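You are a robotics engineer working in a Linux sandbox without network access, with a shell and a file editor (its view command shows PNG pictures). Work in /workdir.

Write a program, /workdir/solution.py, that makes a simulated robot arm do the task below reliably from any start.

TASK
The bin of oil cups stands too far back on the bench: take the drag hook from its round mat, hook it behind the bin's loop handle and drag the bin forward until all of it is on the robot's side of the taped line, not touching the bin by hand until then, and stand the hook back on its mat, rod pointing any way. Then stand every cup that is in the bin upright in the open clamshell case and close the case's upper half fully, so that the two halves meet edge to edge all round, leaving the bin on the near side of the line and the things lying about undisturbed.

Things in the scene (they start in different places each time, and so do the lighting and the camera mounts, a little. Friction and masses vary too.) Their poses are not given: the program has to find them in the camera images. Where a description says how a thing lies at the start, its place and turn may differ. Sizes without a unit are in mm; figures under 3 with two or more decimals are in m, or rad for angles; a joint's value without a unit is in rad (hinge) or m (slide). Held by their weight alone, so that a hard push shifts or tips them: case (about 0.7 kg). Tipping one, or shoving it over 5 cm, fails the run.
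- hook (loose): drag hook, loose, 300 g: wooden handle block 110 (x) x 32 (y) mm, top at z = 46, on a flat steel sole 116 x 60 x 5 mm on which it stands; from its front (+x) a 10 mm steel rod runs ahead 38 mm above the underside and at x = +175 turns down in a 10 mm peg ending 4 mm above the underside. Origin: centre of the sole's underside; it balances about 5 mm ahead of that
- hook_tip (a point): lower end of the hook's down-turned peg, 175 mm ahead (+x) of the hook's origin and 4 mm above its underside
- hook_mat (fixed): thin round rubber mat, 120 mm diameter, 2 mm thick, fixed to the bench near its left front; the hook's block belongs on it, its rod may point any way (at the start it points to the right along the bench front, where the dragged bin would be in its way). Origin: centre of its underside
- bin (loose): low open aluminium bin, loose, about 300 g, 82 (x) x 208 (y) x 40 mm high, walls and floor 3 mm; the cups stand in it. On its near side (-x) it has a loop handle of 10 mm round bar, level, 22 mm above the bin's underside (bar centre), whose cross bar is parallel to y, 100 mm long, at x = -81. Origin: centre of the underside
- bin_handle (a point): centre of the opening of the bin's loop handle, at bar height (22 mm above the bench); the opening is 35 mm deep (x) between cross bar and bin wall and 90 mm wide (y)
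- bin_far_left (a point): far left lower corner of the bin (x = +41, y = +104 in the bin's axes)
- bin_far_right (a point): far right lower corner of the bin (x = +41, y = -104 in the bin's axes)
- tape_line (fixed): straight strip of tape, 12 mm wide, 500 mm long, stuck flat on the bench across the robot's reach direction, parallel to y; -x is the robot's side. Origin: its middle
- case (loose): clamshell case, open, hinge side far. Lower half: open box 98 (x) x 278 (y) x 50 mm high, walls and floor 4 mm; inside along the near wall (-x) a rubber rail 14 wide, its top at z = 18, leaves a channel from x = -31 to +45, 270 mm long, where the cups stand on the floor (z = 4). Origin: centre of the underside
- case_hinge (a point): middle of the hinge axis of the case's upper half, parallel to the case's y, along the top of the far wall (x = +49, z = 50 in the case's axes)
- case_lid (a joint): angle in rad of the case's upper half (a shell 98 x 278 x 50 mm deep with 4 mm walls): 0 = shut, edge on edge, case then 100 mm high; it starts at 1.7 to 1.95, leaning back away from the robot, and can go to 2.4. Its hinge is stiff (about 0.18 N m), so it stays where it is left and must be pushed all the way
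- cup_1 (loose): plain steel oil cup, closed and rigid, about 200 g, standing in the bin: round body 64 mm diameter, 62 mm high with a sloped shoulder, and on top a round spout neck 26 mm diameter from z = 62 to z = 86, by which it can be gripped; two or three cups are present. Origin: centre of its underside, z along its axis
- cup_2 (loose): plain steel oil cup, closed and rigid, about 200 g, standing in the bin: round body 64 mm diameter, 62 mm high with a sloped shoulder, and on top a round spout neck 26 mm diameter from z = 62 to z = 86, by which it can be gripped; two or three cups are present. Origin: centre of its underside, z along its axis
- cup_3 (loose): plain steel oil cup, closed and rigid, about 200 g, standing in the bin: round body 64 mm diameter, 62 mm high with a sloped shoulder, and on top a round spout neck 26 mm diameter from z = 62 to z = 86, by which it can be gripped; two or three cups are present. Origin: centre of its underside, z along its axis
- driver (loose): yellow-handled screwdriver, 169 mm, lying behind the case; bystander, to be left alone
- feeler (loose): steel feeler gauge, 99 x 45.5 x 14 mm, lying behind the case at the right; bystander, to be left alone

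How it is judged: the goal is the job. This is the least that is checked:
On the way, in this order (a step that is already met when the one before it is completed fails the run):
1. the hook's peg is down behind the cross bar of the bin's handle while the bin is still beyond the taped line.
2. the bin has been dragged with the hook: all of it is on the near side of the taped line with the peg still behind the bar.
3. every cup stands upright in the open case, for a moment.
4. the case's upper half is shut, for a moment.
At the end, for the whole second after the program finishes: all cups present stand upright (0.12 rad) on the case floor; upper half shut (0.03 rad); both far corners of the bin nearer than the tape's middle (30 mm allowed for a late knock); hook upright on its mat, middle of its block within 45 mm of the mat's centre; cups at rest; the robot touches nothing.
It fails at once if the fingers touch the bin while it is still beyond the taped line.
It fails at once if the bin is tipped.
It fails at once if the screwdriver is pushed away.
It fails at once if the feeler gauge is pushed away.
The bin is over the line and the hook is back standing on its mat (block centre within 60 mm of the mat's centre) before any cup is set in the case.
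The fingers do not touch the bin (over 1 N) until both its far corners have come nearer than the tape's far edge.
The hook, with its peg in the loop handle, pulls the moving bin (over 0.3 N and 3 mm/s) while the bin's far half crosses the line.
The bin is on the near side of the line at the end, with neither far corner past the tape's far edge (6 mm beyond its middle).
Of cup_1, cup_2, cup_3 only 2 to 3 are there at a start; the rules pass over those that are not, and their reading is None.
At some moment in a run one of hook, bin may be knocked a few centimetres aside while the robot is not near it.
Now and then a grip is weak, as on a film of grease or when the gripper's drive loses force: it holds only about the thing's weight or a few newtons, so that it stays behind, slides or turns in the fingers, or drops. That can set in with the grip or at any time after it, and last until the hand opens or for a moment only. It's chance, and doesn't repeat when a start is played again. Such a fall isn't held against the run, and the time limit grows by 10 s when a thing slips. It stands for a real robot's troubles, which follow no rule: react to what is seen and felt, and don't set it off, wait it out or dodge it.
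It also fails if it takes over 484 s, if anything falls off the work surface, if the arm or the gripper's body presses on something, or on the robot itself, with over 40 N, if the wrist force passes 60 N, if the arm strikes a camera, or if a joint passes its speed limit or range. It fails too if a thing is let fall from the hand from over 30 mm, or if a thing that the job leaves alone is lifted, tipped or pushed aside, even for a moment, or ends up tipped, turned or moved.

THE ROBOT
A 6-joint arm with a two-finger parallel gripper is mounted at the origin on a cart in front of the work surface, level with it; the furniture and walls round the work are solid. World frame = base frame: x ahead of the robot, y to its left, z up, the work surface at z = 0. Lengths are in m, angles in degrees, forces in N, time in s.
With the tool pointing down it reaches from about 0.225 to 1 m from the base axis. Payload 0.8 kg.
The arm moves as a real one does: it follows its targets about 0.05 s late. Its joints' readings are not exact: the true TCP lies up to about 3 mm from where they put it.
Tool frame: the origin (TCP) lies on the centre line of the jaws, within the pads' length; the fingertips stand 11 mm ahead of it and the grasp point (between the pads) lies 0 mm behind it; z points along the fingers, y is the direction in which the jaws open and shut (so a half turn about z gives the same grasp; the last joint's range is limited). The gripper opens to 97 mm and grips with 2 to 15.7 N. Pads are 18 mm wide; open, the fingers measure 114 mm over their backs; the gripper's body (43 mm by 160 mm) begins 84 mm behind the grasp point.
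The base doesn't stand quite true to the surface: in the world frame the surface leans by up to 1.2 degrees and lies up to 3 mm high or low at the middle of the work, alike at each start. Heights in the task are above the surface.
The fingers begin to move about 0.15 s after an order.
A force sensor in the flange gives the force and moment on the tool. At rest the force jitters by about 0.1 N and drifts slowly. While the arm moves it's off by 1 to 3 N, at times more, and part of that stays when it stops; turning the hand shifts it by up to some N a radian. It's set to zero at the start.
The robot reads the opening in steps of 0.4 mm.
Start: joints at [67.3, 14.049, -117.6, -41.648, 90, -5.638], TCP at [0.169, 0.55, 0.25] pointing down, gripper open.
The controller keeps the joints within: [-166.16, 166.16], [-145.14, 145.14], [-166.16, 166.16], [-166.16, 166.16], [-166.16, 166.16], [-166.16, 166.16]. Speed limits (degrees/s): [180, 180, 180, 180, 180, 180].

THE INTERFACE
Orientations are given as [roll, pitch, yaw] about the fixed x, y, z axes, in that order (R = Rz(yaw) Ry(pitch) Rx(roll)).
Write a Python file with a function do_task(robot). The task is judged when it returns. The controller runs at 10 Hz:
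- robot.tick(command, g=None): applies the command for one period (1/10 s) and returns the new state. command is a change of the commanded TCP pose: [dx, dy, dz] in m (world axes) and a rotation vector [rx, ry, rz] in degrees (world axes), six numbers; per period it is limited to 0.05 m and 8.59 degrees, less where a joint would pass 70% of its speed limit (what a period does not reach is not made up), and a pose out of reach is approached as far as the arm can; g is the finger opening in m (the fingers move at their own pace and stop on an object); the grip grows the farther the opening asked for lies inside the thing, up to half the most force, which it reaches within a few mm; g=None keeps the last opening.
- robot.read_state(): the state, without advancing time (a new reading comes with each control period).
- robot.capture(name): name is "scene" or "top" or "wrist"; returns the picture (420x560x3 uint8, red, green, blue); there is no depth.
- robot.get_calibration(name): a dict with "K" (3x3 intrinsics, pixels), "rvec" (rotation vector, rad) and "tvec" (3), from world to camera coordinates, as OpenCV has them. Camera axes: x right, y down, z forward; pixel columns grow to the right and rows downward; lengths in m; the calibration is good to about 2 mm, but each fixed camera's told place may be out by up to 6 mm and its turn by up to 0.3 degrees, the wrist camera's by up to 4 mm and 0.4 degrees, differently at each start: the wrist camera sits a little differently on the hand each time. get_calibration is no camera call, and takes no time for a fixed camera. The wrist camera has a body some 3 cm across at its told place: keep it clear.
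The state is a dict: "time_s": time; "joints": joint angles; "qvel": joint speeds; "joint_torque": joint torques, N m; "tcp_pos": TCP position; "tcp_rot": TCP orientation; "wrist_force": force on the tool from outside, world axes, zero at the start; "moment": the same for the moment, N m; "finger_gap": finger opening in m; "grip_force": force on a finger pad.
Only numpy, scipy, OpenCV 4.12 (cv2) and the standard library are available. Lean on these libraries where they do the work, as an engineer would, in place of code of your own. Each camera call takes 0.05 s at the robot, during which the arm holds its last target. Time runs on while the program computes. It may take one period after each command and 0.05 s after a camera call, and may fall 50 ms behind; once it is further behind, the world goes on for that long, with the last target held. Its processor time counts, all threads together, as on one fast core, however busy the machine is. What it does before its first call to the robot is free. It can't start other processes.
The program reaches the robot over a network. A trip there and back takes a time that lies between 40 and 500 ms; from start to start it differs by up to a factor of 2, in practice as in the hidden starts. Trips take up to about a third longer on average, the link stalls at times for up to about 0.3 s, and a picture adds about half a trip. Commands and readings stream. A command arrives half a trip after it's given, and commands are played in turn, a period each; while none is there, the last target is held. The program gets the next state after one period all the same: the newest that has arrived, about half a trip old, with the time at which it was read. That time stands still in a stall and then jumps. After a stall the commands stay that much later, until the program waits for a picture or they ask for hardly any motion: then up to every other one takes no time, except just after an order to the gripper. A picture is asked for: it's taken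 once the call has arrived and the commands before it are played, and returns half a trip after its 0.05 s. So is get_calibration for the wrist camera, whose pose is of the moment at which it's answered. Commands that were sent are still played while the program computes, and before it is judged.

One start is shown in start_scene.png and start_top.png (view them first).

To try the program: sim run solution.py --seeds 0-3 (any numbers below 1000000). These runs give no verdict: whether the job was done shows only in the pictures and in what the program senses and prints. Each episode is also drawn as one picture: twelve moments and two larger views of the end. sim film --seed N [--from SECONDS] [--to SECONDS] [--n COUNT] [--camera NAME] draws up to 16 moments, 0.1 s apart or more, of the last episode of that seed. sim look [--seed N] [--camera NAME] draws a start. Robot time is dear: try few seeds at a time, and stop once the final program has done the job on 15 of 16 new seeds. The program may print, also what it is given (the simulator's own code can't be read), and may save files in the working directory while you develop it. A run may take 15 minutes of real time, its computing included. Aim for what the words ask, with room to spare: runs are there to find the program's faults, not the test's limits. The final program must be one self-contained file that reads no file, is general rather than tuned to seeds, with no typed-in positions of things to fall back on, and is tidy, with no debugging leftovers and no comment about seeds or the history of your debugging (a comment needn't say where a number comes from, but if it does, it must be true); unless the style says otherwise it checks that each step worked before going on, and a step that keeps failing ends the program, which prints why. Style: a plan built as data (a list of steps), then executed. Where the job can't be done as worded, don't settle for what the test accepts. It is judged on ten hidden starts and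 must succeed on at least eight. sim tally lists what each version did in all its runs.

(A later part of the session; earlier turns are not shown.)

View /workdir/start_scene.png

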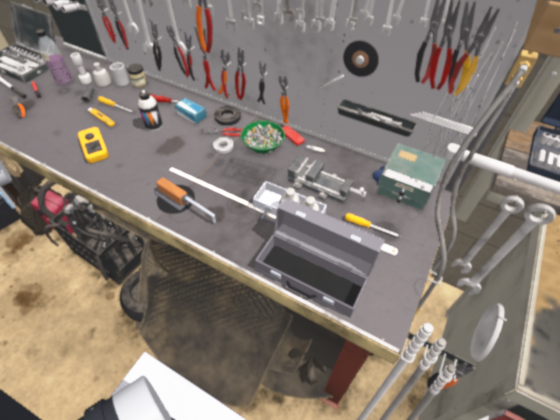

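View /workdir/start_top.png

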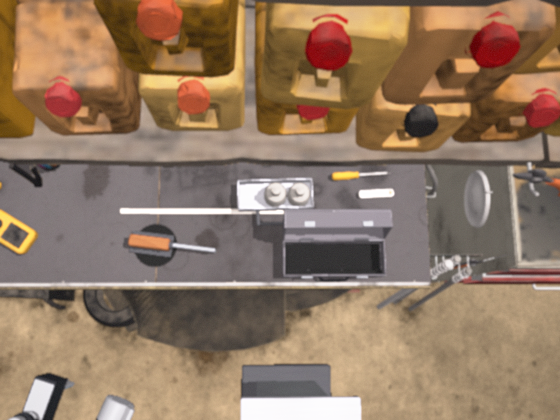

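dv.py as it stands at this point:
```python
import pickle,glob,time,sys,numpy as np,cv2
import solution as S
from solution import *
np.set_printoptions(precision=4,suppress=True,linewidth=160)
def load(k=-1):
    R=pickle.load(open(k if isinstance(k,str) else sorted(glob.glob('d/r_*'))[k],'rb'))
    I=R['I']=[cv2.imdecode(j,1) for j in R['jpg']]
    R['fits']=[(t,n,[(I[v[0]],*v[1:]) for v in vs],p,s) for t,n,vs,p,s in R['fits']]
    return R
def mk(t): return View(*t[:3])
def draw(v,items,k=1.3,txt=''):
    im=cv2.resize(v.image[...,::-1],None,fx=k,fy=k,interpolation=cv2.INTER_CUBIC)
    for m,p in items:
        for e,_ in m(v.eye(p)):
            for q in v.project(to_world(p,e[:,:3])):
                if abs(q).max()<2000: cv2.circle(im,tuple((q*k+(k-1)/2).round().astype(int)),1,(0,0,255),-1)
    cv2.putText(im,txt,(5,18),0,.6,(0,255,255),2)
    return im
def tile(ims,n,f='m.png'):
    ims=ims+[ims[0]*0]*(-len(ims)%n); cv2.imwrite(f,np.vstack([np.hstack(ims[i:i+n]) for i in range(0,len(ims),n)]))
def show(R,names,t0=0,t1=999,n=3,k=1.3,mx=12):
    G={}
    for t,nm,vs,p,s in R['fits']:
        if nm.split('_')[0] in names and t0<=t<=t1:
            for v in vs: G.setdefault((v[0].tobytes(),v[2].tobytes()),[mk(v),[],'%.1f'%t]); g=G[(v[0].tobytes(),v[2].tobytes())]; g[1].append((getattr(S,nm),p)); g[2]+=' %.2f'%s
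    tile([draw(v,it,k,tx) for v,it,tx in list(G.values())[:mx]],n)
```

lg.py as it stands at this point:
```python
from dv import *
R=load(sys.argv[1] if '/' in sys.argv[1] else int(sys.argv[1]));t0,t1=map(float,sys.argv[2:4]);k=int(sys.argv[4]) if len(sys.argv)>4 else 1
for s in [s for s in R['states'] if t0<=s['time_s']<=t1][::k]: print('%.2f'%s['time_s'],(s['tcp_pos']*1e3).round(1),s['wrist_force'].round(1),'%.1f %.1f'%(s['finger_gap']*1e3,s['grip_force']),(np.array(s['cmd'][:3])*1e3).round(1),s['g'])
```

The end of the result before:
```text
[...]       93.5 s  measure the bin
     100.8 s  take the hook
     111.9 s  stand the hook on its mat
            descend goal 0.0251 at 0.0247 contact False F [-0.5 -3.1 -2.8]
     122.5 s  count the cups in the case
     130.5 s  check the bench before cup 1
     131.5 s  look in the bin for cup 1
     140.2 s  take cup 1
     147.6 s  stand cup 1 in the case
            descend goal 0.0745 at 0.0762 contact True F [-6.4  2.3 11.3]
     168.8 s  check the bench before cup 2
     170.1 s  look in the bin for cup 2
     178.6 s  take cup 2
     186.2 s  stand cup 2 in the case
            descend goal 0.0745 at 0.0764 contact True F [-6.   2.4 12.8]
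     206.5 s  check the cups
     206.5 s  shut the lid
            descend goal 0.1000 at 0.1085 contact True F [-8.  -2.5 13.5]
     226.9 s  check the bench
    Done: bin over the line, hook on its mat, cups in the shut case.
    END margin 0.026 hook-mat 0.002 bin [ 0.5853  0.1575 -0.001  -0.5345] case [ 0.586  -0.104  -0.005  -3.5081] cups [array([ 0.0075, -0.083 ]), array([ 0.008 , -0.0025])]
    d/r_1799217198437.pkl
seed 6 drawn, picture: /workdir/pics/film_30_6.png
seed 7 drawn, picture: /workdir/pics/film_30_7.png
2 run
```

```bash
cd /workdir; python3 - <<'E'
from dv import *
R=load('d/r_1799217189332.pkl')
F=[f for f in R['fits'] if f[1]=='group_model' and 43<f[0]<70]
ims=[]
for f in F:
    v=mk(f[2][0]); c=v.project(f[3][:3]+(-.06,0,0)); print(f[0],f[3],f[4])
    im=draw(v,[(bin_model,f[3])],5); x,y=(c*5).astype(int); ims.append(im[y-250:y+250,x-270:x+270])
tile(ims,4)
E
sim film --seed 6 --from 45 --to 68 --n 6 --camera scene;  python3 lg.py d/r_1799217189332.pkl 62 68 3
```

View /workdir/m.png

View /workdir/pics/part_4_6.png

```text
47.3333 [ 0.6734  0.2204 -0.0005  0.      0.      1.992 ] 2.2313377072629903
49.9167 [ 0.659   0.2091 -0.0005  0.      0.      4.2547] 2.1436984610467644
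52.7 [ 0.6447  0.1962 -0.0005  0.      0.      7.8239] 2.0980717872972723
55.4917 [ 0.6296  0.1833 -0.0005  0.      0.      8.3199] 2.1311636498234376
59.3833 [ 0.6144  0.1776 -0.0005  0.      0.      6.3255] 2.0737734055627035
63.0833 [ 0.5978  0.1739 -0.0005  0.      0.      5.3781] 1.8545816907594441
66.85 [ 0.584   0.1737 -0.0005  0.      0.      4.2161] 2.2342312772984116
69.3167 [ 0.577   0.1734 -0.0005  0.      0.      3.4259] 2.242748745879114
picture: /workdir/pics/part_4_6.png
63.18 [362.6 105.2  28.9] [ 9.3 -1.5 -3. ] 32.1 7.8 [ 1.1  0.1 -0. ] None
63.51 [362.6 105.2  28.9] [ 9.4 -1.5 -3. ] 32.1 7.8 [ 2.8  0.3 -0.1] None
63.79 [362.1 105.2  28.5] [ 9.6 -1.5 -2.7] 32.1 7.9 [-2.1  8.4  0. ] None
64.09 [365.4 105.6  24.9] [ 3.1 -3.2 -2.4] 32.1 7.8 [-1.2  8.6  0. ] None
64.40 [364.8 119.9  25.8] [ 1.6 -4.1 -3.6] 32.1 7.8 [-3.6  0.1  0. ] None
64.71 [359.4 150.6  25.9] [ 2.6 -3.6 -2.7] 32.1 7.8 [-5.3  0.2  0. ] None
65.00 [358.9 153.6  27.8] [ 3.1 -4.4 -4.1] 32.1 7.8 [0. 0. 0.] None
67.12 [340.1 154.3  30. ] [ 9.2 -4.  -2.9] 32.1 7.8 [-1.7  4.3  0.3] None
67.50 [339.9 154.7  30. ] [10.2 -3.3 -3. ] 32.1 7.8 [0. 0. 0.] None
```

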